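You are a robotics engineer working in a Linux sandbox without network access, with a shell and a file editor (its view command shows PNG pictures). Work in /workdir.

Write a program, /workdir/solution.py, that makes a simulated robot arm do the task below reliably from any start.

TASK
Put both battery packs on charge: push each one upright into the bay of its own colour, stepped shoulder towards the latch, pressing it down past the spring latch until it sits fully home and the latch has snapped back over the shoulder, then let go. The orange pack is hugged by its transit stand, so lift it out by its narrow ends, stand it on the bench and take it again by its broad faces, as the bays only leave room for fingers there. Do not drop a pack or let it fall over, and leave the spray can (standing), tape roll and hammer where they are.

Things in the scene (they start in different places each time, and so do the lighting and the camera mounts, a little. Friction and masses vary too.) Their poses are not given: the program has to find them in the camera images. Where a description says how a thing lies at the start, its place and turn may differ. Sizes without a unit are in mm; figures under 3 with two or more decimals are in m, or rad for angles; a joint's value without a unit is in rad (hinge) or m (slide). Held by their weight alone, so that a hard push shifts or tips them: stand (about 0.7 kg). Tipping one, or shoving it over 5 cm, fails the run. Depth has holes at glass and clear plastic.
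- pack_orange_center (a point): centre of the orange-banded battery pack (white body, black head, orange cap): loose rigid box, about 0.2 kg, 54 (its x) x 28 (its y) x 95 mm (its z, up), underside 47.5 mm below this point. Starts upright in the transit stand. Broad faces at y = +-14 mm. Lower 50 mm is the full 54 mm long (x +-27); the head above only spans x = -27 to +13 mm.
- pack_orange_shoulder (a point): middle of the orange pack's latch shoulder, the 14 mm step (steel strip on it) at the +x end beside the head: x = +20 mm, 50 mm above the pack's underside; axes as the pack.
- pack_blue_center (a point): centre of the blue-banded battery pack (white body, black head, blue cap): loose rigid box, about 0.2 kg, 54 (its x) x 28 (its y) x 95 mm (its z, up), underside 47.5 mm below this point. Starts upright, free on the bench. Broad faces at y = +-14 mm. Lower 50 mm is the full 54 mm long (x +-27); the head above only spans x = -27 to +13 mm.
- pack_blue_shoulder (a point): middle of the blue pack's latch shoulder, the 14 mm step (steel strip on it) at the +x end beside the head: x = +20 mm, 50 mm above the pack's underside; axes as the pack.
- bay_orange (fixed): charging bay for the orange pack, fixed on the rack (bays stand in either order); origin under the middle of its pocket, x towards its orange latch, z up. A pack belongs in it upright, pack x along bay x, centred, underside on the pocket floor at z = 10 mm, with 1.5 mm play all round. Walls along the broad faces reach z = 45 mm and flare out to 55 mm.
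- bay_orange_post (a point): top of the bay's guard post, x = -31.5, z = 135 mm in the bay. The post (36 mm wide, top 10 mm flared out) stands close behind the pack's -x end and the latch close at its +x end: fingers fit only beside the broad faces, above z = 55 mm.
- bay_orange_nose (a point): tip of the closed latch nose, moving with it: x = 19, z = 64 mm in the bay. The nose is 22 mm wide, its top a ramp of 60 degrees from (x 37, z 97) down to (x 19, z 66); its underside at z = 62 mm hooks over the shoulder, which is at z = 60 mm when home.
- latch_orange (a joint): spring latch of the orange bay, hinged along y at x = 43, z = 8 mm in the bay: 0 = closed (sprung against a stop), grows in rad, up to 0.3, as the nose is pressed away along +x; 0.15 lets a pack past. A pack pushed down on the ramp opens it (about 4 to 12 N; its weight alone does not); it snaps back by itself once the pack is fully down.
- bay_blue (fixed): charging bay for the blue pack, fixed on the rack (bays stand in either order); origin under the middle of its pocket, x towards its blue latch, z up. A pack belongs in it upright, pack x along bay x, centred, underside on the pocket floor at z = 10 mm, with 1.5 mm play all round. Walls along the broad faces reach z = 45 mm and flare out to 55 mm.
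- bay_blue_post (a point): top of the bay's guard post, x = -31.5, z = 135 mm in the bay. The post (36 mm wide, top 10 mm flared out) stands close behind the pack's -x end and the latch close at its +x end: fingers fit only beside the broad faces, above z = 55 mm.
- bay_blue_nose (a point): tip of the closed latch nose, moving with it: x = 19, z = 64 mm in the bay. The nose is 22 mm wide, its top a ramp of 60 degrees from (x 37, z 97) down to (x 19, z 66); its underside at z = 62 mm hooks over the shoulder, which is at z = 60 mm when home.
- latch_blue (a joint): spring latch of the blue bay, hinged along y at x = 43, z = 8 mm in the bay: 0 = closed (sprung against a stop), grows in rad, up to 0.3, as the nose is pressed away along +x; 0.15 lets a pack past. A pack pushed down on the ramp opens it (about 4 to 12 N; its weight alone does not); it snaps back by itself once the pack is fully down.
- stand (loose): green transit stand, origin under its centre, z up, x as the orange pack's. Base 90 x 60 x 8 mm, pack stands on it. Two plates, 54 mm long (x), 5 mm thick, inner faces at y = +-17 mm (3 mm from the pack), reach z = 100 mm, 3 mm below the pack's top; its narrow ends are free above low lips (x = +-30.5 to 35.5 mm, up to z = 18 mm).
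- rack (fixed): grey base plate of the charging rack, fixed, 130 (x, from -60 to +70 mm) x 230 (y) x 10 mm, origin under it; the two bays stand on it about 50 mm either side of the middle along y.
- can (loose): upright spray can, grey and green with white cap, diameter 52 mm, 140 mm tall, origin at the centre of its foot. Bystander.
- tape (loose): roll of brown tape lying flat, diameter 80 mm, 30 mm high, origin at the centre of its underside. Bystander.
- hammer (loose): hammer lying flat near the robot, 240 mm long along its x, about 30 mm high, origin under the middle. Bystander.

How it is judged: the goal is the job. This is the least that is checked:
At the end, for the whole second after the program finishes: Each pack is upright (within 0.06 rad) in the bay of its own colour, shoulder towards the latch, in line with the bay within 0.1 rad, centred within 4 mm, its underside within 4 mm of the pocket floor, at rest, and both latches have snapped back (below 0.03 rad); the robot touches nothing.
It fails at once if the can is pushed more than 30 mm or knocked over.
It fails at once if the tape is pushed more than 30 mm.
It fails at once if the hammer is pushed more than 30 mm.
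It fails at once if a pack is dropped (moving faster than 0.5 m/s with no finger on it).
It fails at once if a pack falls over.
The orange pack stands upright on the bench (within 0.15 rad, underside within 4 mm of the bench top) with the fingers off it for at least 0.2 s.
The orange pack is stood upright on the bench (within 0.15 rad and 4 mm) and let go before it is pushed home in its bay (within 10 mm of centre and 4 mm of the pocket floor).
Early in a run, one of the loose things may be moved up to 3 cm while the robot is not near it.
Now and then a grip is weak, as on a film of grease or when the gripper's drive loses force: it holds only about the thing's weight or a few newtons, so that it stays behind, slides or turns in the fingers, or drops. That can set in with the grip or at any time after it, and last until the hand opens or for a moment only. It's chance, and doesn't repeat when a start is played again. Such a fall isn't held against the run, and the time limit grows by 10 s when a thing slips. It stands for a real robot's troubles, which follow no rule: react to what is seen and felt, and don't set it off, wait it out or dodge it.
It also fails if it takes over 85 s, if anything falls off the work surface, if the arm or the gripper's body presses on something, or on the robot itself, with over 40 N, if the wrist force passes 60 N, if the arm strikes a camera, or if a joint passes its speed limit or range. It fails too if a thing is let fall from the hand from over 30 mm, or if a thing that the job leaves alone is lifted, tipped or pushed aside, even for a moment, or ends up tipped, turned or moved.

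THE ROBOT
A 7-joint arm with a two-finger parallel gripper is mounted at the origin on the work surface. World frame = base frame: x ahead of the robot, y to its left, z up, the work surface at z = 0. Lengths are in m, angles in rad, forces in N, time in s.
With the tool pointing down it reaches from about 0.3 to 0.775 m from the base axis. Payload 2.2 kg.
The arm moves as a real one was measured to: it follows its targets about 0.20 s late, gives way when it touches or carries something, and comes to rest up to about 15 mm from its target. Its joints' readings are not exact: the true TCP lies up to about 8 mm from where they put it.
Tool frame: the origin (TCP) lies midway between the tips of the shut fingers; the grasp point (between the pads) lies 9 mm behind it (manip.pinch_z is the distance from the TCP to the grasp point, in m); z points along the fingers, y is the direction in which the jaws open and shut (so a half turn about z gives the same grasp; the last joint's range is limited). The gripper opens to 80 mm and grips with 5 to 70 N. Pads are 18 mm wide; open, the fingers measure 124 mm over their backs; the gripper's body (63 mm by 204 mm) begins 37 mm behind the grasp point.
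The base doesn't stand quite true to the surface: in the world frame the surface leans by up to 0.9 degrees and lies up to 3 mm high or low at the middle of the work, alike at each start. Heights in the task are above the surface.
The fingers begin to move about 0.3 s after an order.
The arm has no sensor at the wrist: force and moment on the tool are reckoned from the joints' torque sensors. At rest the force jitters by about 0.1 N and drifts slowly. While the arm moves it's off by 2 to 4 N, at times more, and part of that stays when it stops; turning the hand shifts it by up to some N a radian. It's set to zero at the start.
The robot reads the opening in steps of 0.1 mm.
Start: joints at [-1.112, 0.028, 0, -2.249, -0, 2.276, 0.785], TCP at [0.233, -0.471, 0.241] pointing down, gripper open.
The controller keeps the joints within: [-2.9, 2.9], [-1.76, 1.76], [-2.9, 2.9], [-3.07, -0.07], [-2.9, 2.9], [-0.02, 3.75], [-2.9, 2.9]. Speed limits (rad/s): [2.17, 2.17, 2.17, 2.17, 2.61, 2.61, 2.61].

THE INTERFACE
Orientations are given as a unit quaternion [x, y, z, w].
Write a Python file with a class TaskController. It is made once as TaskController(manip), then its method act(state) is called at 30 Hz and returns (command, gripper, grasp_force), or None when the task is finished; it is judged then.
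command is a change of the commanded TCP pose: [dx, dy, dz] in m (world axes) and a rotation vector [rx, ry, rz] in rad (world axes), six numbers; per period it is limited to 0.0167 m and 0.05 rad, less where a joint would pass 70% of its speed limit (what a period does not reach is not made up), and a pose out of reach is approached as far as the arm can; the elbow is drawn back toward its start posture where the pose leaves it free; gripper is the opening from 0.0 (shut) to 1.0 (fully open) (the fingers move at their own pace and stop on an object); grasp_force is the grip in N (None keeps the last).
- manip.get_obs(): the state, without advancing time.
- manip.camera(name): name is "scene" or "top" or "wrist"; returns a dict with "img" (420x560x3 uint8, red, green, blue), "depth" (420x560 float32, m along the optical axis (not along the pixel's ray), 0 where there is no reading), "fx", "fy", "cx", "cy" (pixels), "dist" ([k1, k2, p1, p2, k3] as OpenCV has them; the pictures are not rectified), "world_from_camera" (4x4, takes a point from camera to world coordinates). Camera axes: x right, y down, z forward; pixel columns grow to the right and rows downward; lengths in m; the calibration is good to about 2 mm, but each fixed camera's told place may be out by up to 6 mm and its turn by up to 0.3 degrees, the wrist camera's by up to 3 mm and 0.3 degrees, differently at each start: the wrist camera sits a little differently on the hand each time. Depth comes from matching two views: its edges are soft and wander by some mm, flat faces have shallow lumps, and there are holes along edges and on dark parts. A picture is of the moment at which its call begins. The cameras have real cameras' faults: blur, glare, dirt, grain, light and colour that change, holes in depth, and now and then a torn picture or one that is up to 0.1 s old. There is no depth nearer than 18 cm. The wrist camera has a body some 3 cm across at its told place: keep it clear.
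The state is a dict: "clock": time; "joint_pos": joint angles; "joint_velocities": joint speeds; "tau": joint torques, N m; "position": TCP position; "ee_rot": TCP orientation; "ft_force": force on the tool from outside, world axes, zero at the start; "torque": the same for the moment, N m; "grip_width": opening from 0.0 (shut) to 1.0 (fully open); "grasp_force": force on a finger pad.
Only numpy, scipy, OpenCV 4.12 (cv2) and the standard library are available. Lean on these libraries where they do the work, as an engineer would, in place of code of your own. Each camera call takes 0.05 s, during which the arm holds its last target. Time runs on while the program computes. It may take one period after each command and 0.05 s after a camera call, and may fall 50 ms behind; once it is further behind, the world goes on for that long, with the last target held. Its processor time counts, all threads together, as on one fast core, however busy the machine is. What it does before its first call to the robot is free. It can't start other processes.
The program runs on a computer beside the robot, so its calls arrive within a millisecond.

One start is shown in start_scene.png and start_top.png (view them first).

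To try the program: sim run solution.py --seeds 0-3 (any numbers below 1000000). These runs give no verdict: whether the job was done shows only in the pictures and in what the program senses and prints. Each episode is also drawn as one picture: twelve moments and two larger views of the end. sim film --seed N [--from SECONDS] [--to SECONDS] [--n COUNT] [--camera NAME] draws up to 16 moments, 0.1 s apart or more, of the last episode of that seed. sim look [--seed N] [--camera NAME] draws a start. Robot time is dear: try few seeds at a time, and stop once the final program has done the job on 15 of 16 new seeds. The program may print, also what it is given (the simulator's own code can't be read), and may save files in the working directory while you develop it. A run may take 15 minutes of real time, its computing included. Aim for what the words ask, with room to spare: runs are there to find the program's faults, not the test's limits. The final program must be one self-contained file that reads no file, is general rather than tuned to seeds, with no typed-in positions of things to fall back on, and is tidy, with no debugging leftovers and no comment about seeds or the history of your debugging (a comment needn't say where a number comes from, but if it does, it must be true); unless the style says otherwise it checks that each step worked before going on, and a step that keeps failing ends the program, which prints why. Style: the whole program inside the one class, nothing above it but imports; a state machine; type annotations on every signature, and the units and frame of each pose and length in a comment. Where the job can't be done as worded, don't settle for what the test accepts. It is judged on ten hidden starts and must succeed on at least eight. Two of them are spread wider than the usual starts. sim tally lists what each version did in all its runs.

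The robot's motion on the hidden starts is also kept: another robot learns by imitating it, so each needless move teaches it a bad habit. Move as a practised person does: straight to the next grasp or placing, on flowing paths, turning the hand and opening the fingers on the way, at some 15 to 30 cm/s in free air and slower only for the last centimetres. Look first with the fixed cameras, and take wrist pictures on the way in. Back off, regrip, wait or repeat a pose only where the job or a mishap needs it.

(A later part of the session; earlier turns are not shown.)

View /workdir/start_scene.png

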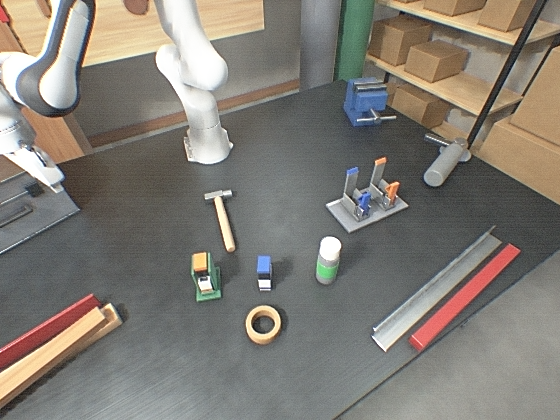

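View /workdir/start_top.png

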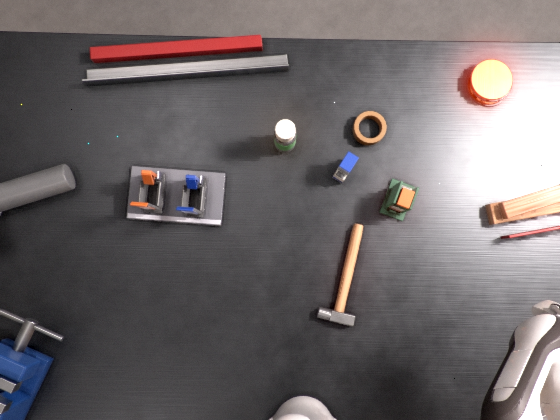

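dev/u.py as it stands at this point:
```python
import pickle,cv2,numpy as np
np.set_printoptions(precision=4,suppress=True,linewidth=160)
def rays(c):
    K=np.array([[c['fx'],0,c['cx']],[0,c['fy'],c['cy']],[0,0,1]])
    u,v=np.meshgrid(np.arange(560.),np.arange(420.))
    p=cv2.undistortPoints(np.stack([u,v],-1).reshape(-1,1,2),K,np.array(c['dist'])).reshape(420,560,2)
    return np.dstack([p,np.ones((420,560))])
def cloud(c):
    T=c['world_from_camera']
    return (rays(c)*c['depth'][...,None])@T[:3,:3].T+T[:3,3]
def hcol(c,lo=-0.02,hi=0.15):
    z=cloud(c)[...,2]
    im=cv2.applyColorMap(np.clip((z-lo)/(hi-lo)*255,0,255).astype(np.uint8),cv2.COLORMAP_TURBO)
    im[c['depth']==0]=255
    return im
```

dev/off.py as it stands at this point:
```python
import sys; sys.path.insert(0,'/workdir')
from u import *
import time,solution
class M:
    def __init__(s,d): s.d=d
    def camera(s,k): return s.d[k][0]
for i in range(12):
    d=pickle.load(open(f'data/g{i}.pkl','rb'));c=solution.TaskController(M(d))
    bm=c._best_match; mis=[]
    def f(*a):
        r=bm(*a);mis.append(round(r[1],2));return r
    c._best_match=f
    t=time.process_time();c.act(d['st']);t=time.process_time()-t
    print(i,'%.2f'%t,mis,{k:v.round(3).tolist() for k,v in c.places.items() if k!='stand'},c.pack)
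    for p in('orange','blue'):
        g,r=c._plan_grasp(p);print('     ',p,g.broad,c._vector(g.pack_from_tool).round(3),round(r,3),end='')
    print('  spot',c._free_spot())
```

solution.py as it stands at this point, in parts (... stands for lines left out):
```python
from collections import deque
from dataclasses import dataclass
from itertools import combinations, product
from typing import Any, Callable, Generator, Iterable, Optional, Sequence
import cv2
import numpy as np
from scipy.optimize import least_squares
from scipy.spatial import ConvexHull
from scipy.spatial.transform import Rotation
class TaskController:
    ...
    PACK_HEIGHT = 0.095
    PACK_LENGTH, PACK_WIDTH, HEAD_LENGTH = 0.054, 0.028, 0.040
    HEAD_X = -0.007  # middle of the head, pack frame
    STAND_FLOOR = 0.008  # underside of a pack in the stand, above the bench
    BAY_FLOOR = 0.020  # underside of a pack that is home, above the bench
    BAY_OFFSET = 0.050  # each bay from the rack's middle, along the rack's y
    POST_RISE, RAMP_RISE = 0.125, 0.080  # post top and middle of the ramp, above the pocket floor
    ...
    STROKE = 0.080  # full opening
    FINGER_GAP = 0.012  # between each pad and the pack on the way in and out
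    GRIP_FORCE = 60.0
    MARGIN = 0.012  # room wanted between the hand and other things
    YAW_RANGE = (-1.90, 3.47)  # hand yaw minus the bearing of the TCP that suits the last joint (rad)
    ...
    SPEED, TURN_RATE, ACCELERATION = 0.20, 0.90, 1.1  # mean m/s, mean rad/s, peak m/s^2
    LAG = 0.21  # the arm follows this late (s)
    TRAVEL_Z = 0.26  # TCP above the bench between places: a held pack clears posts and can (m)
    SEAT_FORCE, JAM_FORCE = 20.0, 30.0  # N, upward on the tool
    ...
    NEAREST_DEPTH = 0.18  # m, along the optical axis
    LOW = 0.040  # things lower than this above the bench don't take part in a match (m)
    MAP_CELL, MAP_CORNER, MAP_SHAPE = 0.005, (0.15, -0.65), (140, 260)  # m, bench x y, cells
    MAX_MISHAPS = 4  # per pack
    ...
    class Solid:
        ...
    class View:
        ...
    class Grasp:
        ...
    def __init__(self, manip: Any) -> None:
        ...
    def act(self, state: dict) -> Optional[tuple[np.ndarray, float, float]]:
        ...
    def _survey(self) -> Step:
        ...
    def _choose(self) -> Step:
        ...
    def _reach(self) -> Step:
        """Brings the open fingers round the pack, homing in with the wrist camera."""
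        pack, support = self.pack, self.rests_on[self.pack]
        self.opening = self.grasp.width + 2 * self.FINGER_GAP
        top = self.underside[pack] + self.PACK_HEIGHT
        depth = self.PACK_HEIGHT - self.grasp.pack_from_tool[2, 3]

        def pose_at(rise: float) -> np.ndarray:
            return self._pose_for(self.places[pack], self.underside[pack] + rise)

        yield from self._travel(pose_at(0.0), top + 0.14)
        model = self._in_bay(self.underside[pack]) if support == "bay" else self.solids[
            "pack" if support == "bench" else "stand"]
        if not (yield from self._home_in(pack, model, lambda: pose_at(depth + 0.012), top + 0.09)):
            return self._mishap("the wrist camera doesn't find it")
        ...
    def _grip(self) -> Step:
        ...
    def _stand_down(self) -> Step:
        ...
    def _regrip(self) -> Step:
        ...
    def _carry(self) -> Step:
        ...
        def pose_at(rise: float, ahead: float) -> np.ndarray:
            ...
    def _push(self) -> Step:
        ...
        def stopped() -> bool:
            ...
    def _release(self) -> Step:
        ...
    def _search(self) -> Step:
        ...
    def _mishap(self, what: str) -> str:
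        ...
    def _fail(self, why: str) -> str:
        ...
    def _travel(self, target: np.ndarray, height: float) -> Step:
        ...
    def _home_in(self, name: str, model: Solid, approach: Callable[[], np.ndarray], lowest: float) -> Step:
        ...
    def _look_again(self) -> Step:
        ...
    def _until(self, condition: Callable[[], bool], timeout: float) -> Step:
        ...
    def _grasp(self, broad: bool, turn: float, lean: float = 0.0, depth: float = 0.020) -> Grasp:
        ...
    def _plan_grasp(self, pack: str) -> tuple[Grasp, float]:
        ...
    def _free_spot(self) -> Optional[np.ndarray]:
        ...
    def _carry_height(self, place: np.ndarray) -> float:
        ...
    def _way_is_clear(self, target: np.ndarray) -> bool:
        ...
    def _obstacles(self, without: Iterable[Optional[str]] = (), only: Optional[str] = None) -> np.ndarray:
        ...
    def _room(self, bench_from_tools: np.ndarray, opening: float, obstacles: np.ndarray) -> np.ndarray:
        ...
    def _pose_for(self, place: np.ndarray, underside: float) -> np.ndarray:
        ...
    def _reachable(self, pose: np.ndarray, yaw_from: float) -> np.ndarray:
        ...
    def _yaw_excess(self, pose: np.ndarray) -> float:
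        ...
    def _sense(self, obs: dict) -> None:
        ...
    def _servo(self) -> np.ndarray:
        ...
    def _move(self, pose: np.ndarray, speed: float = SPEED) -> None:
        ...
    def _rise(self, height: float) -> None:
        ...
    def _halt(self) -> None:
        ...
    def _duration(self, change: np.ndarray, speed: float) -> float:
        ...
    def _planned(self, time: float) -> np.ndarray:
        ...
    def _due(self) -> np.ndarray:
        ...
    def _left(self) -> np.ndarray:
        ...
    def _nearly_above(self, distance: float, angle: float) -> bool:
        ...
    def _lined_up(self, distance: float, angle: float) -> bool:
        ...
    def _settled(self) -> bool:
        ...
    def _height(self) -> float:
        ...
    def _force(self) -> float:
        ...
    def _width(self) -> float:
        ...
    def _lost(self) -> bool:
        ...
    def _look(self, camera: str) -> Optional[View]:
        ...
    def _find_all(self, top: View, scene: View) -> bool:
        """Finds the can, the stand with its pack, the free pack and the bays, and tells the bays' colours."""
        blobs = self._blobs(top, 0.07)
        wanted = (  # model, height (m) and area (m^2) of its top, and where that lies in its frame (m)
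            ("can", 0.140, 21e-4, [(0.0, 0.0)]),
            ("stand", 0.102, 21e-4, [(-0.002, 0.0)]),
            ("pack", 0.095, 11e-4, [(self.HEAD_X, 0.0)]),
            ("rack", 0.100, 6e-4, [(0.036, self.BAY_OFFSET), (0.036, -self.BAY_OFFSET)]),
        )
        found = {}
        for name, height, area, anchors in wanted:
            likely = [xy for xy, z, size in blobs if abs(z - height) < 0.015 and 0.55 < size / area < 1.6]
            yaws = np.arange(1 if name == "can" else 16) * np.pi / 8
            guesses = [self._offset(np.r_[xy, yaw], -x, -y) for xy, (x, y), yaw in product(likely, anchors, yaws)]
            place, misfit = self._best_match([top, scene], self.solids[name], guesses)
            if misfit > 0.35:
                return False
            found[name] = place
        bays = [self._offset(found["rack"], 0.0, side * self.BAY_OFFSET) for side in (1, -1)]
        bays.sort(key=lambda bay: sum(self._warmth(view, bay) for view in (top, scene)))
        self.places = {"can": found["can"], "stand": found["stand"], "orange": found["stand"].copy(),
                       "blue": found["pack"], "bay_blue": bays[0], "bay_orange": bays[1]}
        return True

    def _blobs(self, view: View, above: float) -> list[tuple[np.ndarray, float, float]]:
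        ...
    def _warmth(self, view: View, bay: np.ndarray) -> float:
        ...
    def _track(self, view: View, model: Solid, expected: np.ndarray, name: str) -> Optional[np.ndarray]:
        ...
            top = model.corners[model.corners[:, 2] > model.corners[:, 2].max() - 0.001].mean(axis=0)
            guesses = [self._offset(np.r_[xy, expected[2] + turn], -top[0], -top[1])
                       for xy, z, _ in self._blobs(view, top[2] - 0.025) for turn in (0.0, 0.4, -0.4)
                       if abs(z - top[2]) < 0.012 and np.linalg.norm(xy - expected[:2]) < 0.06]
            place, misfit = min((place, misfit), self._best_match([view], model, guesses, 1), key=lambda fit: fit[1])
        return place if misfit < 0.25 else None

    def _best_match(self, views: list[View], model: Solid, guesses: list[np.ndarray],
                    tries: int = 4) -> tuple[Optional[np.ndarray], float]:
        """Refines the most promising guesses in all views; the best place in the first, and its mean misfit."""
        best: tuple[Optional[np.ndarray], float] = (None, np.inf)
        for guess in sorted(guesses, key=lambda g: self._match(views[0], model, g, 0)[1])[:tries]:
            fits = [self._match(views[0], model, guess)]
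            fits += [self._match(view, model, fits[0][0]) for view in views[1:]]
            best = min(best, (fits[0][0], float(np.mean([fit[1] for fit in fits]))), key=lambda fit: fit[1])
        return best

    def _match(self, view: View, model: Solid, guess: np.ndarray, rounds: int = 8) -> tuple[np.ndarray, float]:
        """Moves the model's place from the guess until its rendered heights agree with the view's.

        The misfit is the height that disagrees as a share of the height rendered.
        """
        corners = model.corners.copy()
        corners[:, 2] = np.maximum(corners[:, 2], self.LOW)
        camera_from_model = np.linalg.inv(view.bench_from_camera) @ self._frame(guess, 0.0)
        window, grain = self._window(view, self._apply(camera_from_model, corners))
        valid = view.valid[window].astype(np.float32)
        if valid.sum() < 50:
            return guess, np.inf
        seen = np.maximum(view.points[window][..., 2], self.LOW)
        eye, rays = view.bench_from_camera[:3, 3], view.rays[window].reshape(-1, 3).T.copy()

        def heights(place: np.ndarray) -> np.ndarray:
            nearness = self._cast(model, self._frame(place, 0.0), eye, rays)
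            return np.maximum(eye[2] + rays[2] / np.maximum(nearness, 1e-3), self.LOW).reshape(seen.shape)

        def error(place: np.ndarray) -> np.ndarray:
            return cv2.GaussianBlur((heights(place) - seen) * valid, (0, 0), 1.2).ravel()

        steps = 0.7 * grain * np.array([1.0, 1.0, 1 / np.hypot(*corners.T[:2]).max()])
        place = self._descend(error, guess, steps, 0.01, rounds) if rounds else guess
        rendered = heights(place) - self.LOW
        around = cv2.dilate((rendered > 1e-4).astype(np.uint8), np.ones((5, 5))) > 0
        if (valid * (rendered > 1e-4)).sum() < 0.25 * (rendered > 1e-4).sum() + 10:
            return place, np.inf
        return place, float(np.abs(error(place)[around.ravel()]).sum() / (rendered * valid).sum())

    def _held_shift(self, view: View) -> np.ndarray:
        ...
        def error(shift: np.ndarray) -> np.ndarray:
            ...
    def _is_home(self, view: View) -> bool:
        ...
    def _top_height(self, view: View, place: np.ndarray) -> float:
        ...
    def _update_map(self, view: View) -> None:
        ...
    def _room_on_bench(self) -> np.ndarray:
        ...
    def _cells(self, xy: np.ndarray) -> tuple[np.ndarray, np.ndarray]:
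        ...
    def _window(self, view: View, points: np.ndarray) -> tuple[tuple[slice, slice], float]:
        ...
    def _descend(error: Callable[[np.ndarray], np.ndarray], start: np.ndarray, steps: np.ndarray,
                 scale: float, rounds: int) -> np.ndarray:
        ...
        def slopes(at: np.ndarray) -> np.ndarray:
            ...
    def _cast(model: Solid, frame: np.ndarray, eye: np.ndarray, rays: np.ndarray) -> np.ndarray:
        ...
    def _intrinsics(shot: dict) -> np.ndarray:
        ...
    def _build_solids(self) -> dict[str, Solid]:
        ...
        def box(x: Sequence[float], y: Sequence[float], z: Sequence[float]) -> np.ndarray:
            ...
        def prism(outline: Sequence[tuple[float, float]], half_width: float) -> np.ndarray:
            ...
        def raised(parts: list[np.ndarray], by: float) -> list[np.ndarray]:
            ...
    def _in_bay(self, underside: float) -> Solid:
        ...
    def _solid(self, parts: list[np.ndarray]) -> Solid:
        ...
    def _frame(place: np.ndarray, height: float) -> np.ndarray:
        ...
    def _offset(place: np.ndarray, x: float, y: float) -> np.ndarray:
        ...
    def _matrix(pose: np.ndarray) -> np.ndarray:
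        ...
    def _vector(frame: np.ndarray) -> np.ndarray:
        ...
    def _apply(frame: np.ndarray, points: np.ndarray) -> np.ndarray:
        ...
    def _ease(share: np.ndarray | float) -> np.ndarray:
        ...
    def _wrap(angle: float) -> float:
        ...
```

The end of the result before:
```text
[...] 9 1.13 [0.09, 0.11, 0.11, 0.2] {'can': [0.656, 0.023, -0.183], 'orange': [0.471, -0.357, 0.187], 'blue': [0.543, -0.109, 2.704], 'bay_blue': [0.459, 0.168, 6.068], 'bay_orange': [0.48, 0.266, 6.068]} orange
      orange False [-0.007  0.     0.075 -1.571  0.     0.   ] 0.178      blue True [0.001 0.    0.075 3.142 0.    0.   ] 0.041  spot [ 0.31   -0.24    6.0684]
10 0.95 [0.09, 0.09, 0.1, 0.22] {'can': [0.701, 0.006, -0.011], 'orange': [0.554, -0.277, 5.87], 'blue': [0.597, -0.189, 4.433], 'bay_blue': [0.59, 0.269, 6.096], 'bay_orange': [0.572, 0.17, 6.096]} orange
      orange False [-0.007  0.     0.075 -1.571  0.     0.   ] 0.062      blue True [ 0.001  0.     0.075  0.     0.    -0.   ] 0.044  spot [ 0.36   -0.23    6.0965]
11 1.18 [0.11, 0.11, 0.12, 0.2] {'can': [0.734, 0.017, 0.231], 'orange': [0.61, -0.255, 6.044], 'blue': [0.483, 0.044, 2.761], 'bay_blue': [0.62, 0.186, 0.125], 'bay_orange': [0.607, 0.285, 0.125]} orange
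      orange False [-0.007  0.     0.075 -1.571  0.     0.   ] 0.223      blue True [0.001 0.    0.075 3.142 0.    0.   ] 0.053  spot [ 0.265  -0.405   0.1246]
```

```bash
cd /workdir; python3 - <<'E'
s=open('solution.py').read()
a=s.index('    def _best_match'); b=s.index('    def _match(')
s=s[:a]+'''    def _best_match(self, views: list[View], model: Solid, guesses: list[np.ndarray],
                    tries: int) -> tuple[Optional[np.ndarray], float]:
        """Refines the most promising guesses, and the best one turned end for end, in all views.

        Returns the best place as the first view has it, and its mean misfit.
        """
        def refine(guess: np.ndarray) -> tuple[np.ndarray, float]:
            place, misfit = self._match(views[0], model, guess)
            return place, float(np.mean([misfit] + [self._match(view, model, place)[1] for view in views[1:]]))

        if not guesses:
            return None, np.inf
        guesses = sorted(guesses, key=lambda guess: self._match(views[0], model, guess, 0)[1])
        fits = sorted(map(refine, guesses[:tries]), key=lambda fit: fit[1])
        turned = refine(self._offset(fits[0][0], self.HEAD_X, 0.0) + [0.0, 0.0, np.pi])
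        return min(fits[0], turned, key=lambda fit: fit[1])

'''+s[b:]
s=s.replace("self.solids[name], guesses)","self.solids[name], guesses, 3)")
s=s.replace('''        def pose_at(rise: float) -> np.ndarray:
            return self._pose_for(self.places[pack], self.underside[pack] + rise)
''','''        planned_for = self.places[pack]

        def pose_at(rise: float) -> np.ndarray:
            nonlocal planned_for
            moved = self.places[pack] - planned_for
            if np.hypot(*moved[:2]) > 0.018 or abs(self._wrap(moved[2])) > 0.5:
                planned_for = self.places[pack]
                self.grasp, _ = self._plan_grasp(pack)
                self.opening = self.grasp.width + 2 * self.FINGER_GAP
            return self._pose_for(self.places[pack], self.underside[pack] + rise)
''').replace("[2, 3]\n\n        planned_for","[2, 3]\n        planned_for")
open('solution.py','w').write(s)
E
cat > dev/wrap.txt <<'E'

import pickle, time, os
Base = TaskController
class TaskController(Base):
    def __init__(s, m):
        super().__init__(m); s.log=[]; s.shots=[]; s.ev=[]; s.last=None
        s.key=None
    def note(s,*a):
        s.ev.append('%.2f %s '%(s.obs['clock'],s.state)+' '.join(str(np.round(x,4)) if not isinstance(x,(str,type(None))) else str(x) for x in a))
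    def act(s, st):
        t=time.process_time()
        try: r=super().act(st)
        except Exception:
            import traceback; print(traceback.format_exc()); r=None
        s.log.append(dict(st,state=s.state,pose=s.pose.copy(),plan=s._planned(st['clock']),due=s._due(),trim=s.trim.copy(),open=s.opening,cpu=time.process_time()-t,goal=s.goal.copy(),h=s._height()))
        if s.state!=s.last: s.note('->',s.pack,s.grasp.broad,s._vector(s.grasp.pack_from_tool)[2:5]); s.last=s.state
        if r is None or st['clock']>84:
            i=0
            while os.path.exists(f'/workdir/data/r{i}.pkl'): i+=1
            pickle.dump((s.log,s.ev,s.shots),open(f'/workdir/data/r{i}.pkl','wb')); print('log',i); return None
        return r
    def _look(s,c):
        v=super()._look(c)
        if v: s.shots.append((c,s.obs['clock'],s.state,s.pose.copy(),v.shot))
        return v
    def _track(s,v,m,e,n):
        r=super()._track(v,m,e,n); s.note('#%d track'%(len(s.shots)-1),n,r,s.mis,'lvl',None if r is None else v.world_from_bench[2]@[*r[:2],0,1],'h',s._height()); return r
    def _match(s,*a):
        r=super()._match(*a); s.mis=r[1]; return r
    def _held_shift(s,v):
        r=super()._held_shift(v); s.note('     shift',r*1e3); return r
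    def _is_home(s,v):
        r=super()._is_home(v); b,m=s._match(v,s.solids['charging'],s.places['bay_'+s.pack])
        s.note('#%d home'%(len(s.shots)-1),str(r),b,m,s._match(v,s.solids['unlatched'],b,0)[1],s._top_height(v,b)); return r
    def _free_spot(s):
        r=super()._free_spot(); s.note('spot',r); return r
E
cat > dev/run.sh <<'E'
cd /workdir; cat solution.py dev/wrap.txt > dev/logged.py; sim run dev/logged.py --seeds $1
E
cat > dev/ev.py <<'E'
from u import *
import sys
log,ev,shots=pickle.load(open(f'data/r{sys.argv[1]}.pkl','rb'))
if len(sys.argv)==2: print('\n'.join(ev))
else:
    for l in log[::int(sys.argv[4]) if len(sys.argv)>4 else 3]:
        if float(sys.argv[2])<=l['clock']<=float(sys.argv[3]):
            f=lambda a,k:' '.join('%6.1f'%x for x in a*k)
            print('%5.2f %-7s h%5.1f'%(l['clock'],l['state'][:7],l['h']*1e3),'err',f(l['pose']-l['due'],1e3),'| trim',f(l['trim'][:4],1e3),'| F',f(l['ft_force'],1),'| w%.1f g%.0f cpu%.0f'%(l['grip_width']*80,l['grasp_force'],l['cpu']*1e3))
E
export OMP_NUM_THREADS=1 OPENBLAS_NUM_THREADS=1; python3 dev/off.py | grep can; bash dev/run.sh 0; python3 dev/ev.py 0
```

```text
0 1.44 [0.08, 0.13, 0.13, 0.19] {'can': [0.668, 0.003, 3.616], 'orange': [0.509, -0.335, 0.304], 'blue': [0.59, -0.12, 1.029], 'bay_blue': [0.608, 0.22, 5.988], 'bay_orange': [0.579, 0.124, 5.988]} orange
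1 1.39 [0.13, 0.09, 0.12, 0.18] {'can': [0.719, -0.012, 3.679], 'orange': [0.595, -0.229, 6.007], 'blue': [0.64, -0.011, 5.151], 'bay_blue': [0.551, 0.326, 0.066], 'bay_orange': [0.558, 0.226, 0.066]} orange
2 1.43 [0.11, 0.1, 0.1, 0.22] {'can': [0.672, -0.026, 0.097], 'orange': [0.572, -0.324, 5.881], 'blue': [0.571, -0.138, 3.384], 'bay_blue': [0.534, 0.313, 0.309], 'bay_orange': [0.564, 0.218, 0.309]} orange
3 1.04 [0.09, 0.09, 0.08, 0.18] {'can': [0.71, 0.029, 0.011], 'orange': [0.529, -0.32, 0.661], 'blue': [0.442, -0.141, 0.4], 'bay_blue': [0.508, 0.267, 6.026], 'bay_orange': [0.483, 0.17, 6.026]} orange
4 1.14 [0.1, 0.11, 0.09, 0.16] {'can': [0.702, 0.01, 0.003], 'orange': [0.496, -0.291, 0.556], 'blue': [0.492, -0.123, 2.531], 'bay_blue': [0.531, 0.262, -0.233], 'bay_orange': [0.508, 0.165, -0.233]} orange
5 1.51 [0.1, 0.16, 0.1, 0.18] {'can': [0.648, 0.002, 3.282], 'orange': [0.501, -0.242, 4.439], 'blue': [0.501, -0.076, -0.04], 'bay_blue': [0.542, 0.267, 0.117], 'bay_orange': [0.53, 0.366, 0.117]} orange
6 1.39 [0.1, 0.12, 0.15, 0.19] {'can': [0.729, -0.027, 3.468], 'orange': [0.533, -0.33, 6.106], 'blue': [0.508, -0.032, 5.187], 'bay_blue': [0.508, 0.157, -0.152], 'bay_orange': [0.523, 0.256, -0.152]} orange
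7 1.40 [0.12, 0.09, 0.1, 0.17] {'can': [0.691, 0.006, 3.23], 'orange': [0.546, -0.32, 0.597], 'blue': [0.554, -0.051, 5.077], 'bay_blue': [0.579, 0.303, -0.131], 'bay_orange': [0.566, 0.204, -0.131]} orange
8 1.49 [0.09, 0.1, 0.09, 0.17] {'can': [0.686, -0.027, 0.729], 'orange': [0.573, -0.293, 5.978], 'blue': [0.584, -0.111, 0.548], 'bay_blue': [0.541, 0.195, 0.237], 'bay_orange': [0.518, 0.292, 0.237]} orange
9 1.24 [0.09, 0.11, 0.11, 0.2] {'can': [0.656, 0.023, 3.483], 'orange': [0.471, -0.357, 0.187], 'blue': [0.543, -0.109, 2.714], 'bay_blue': [0.459, 0.168, 6.068], 'bay_orange': [0.48, 0.266, 6.068]} orange
10 1.18 [0.09, 0.09, 0.1, 0.22] {'can': [0.701, 0.006, 3.643], 'orange': [0.554, -0.277, 5.87], 'blue': [0.597, -0.189, 4.433], 'bay_blue': [0.59, 0.269, 6.096], 'bay_orange': [0.572, 0.17, 6.096]} orange
11 1.46 [0.11, 0.11, 0.12, 0.2] {'can': [0.734, 0.017, 0.231], 'orange': [0.61, -0.255, 6.044], 'blue': [0.483, 0.044, 2.761], 'bay_blue': [0.62, 0.186, 0.125], 'bay_orange': [0.607, 0.285, 0.125]} orange
seed 0: stopped at 0.10 s: the program stopped with an error, or used up its computing time (0.1 s)
  peaks (forces smoothed over 0.04 s; joint_speed as a share of its limit): {'wrist_N': 0.03, 'joint_speed': 0.0}
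  printed:
    Traceback (most recent call last):
      File "/workdir/dev/logged.py", line 960, in act
        if s.state!=s.last: s.note('->',s.pack,s.grasp.broad,s._vector(s.grasp.pack_from_tool)[2:5]); s.last=s.state
                            ~~~~~~^^^^^^^^^^^^^^^^^^^^^^^^^^^^^^^^^^^^^^^^^^^^^^^^^^^^^^^^^^^^^^^^^^
      File "/workdir/dev/logged.py", line 953, in note
        s.ev.append('%.2f %s '%(s.obs['clock'],s.state)+' '.join(str(np.round(x,4)) if not isinstance(x,(str,type(None))) else str(x) for x in a))
                                                        ~~~~~~~~^^^^^^^^^^^^^^^^^^^^^^^^^^^^^^^^^^^^^^^^^^^^^^^^^^^^^^^^^^^^^^^^^^^^^^^^^^^^^^^^^
      File "/workdir/dev/logged.py", line 953, in <genexpr>
        s.ev.append('%.2f %s '%(s.obs['clock'],s.state)+' '.join(str(np.round(x,4)) if not isinstance(x,(str,type(None))) else str(x) for x in a))
                                                                     ~~~~~~~~^^^^^
    numpy._core._exceptions._UFuncOutputCastingError: Cannot cast ufunc 'multiply' output from dtype('float64') to dtype('bool') with casting rule 'same_kind'
1 run
Traceback (most recent call last):
  File "/workdir/dev/ev.py", line 3, in <module>
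    log,ev,shots=pickle.load(open(f'data/r{sys.argv[1]}.pkl','rb'))
                             ~~~~^^^^^^^^^^^^^^^^^^^^^^^^^^^^^^^^^
FileNotFoundError: [Errno 2] No such file or directory: 'data/r0.pkl'
```

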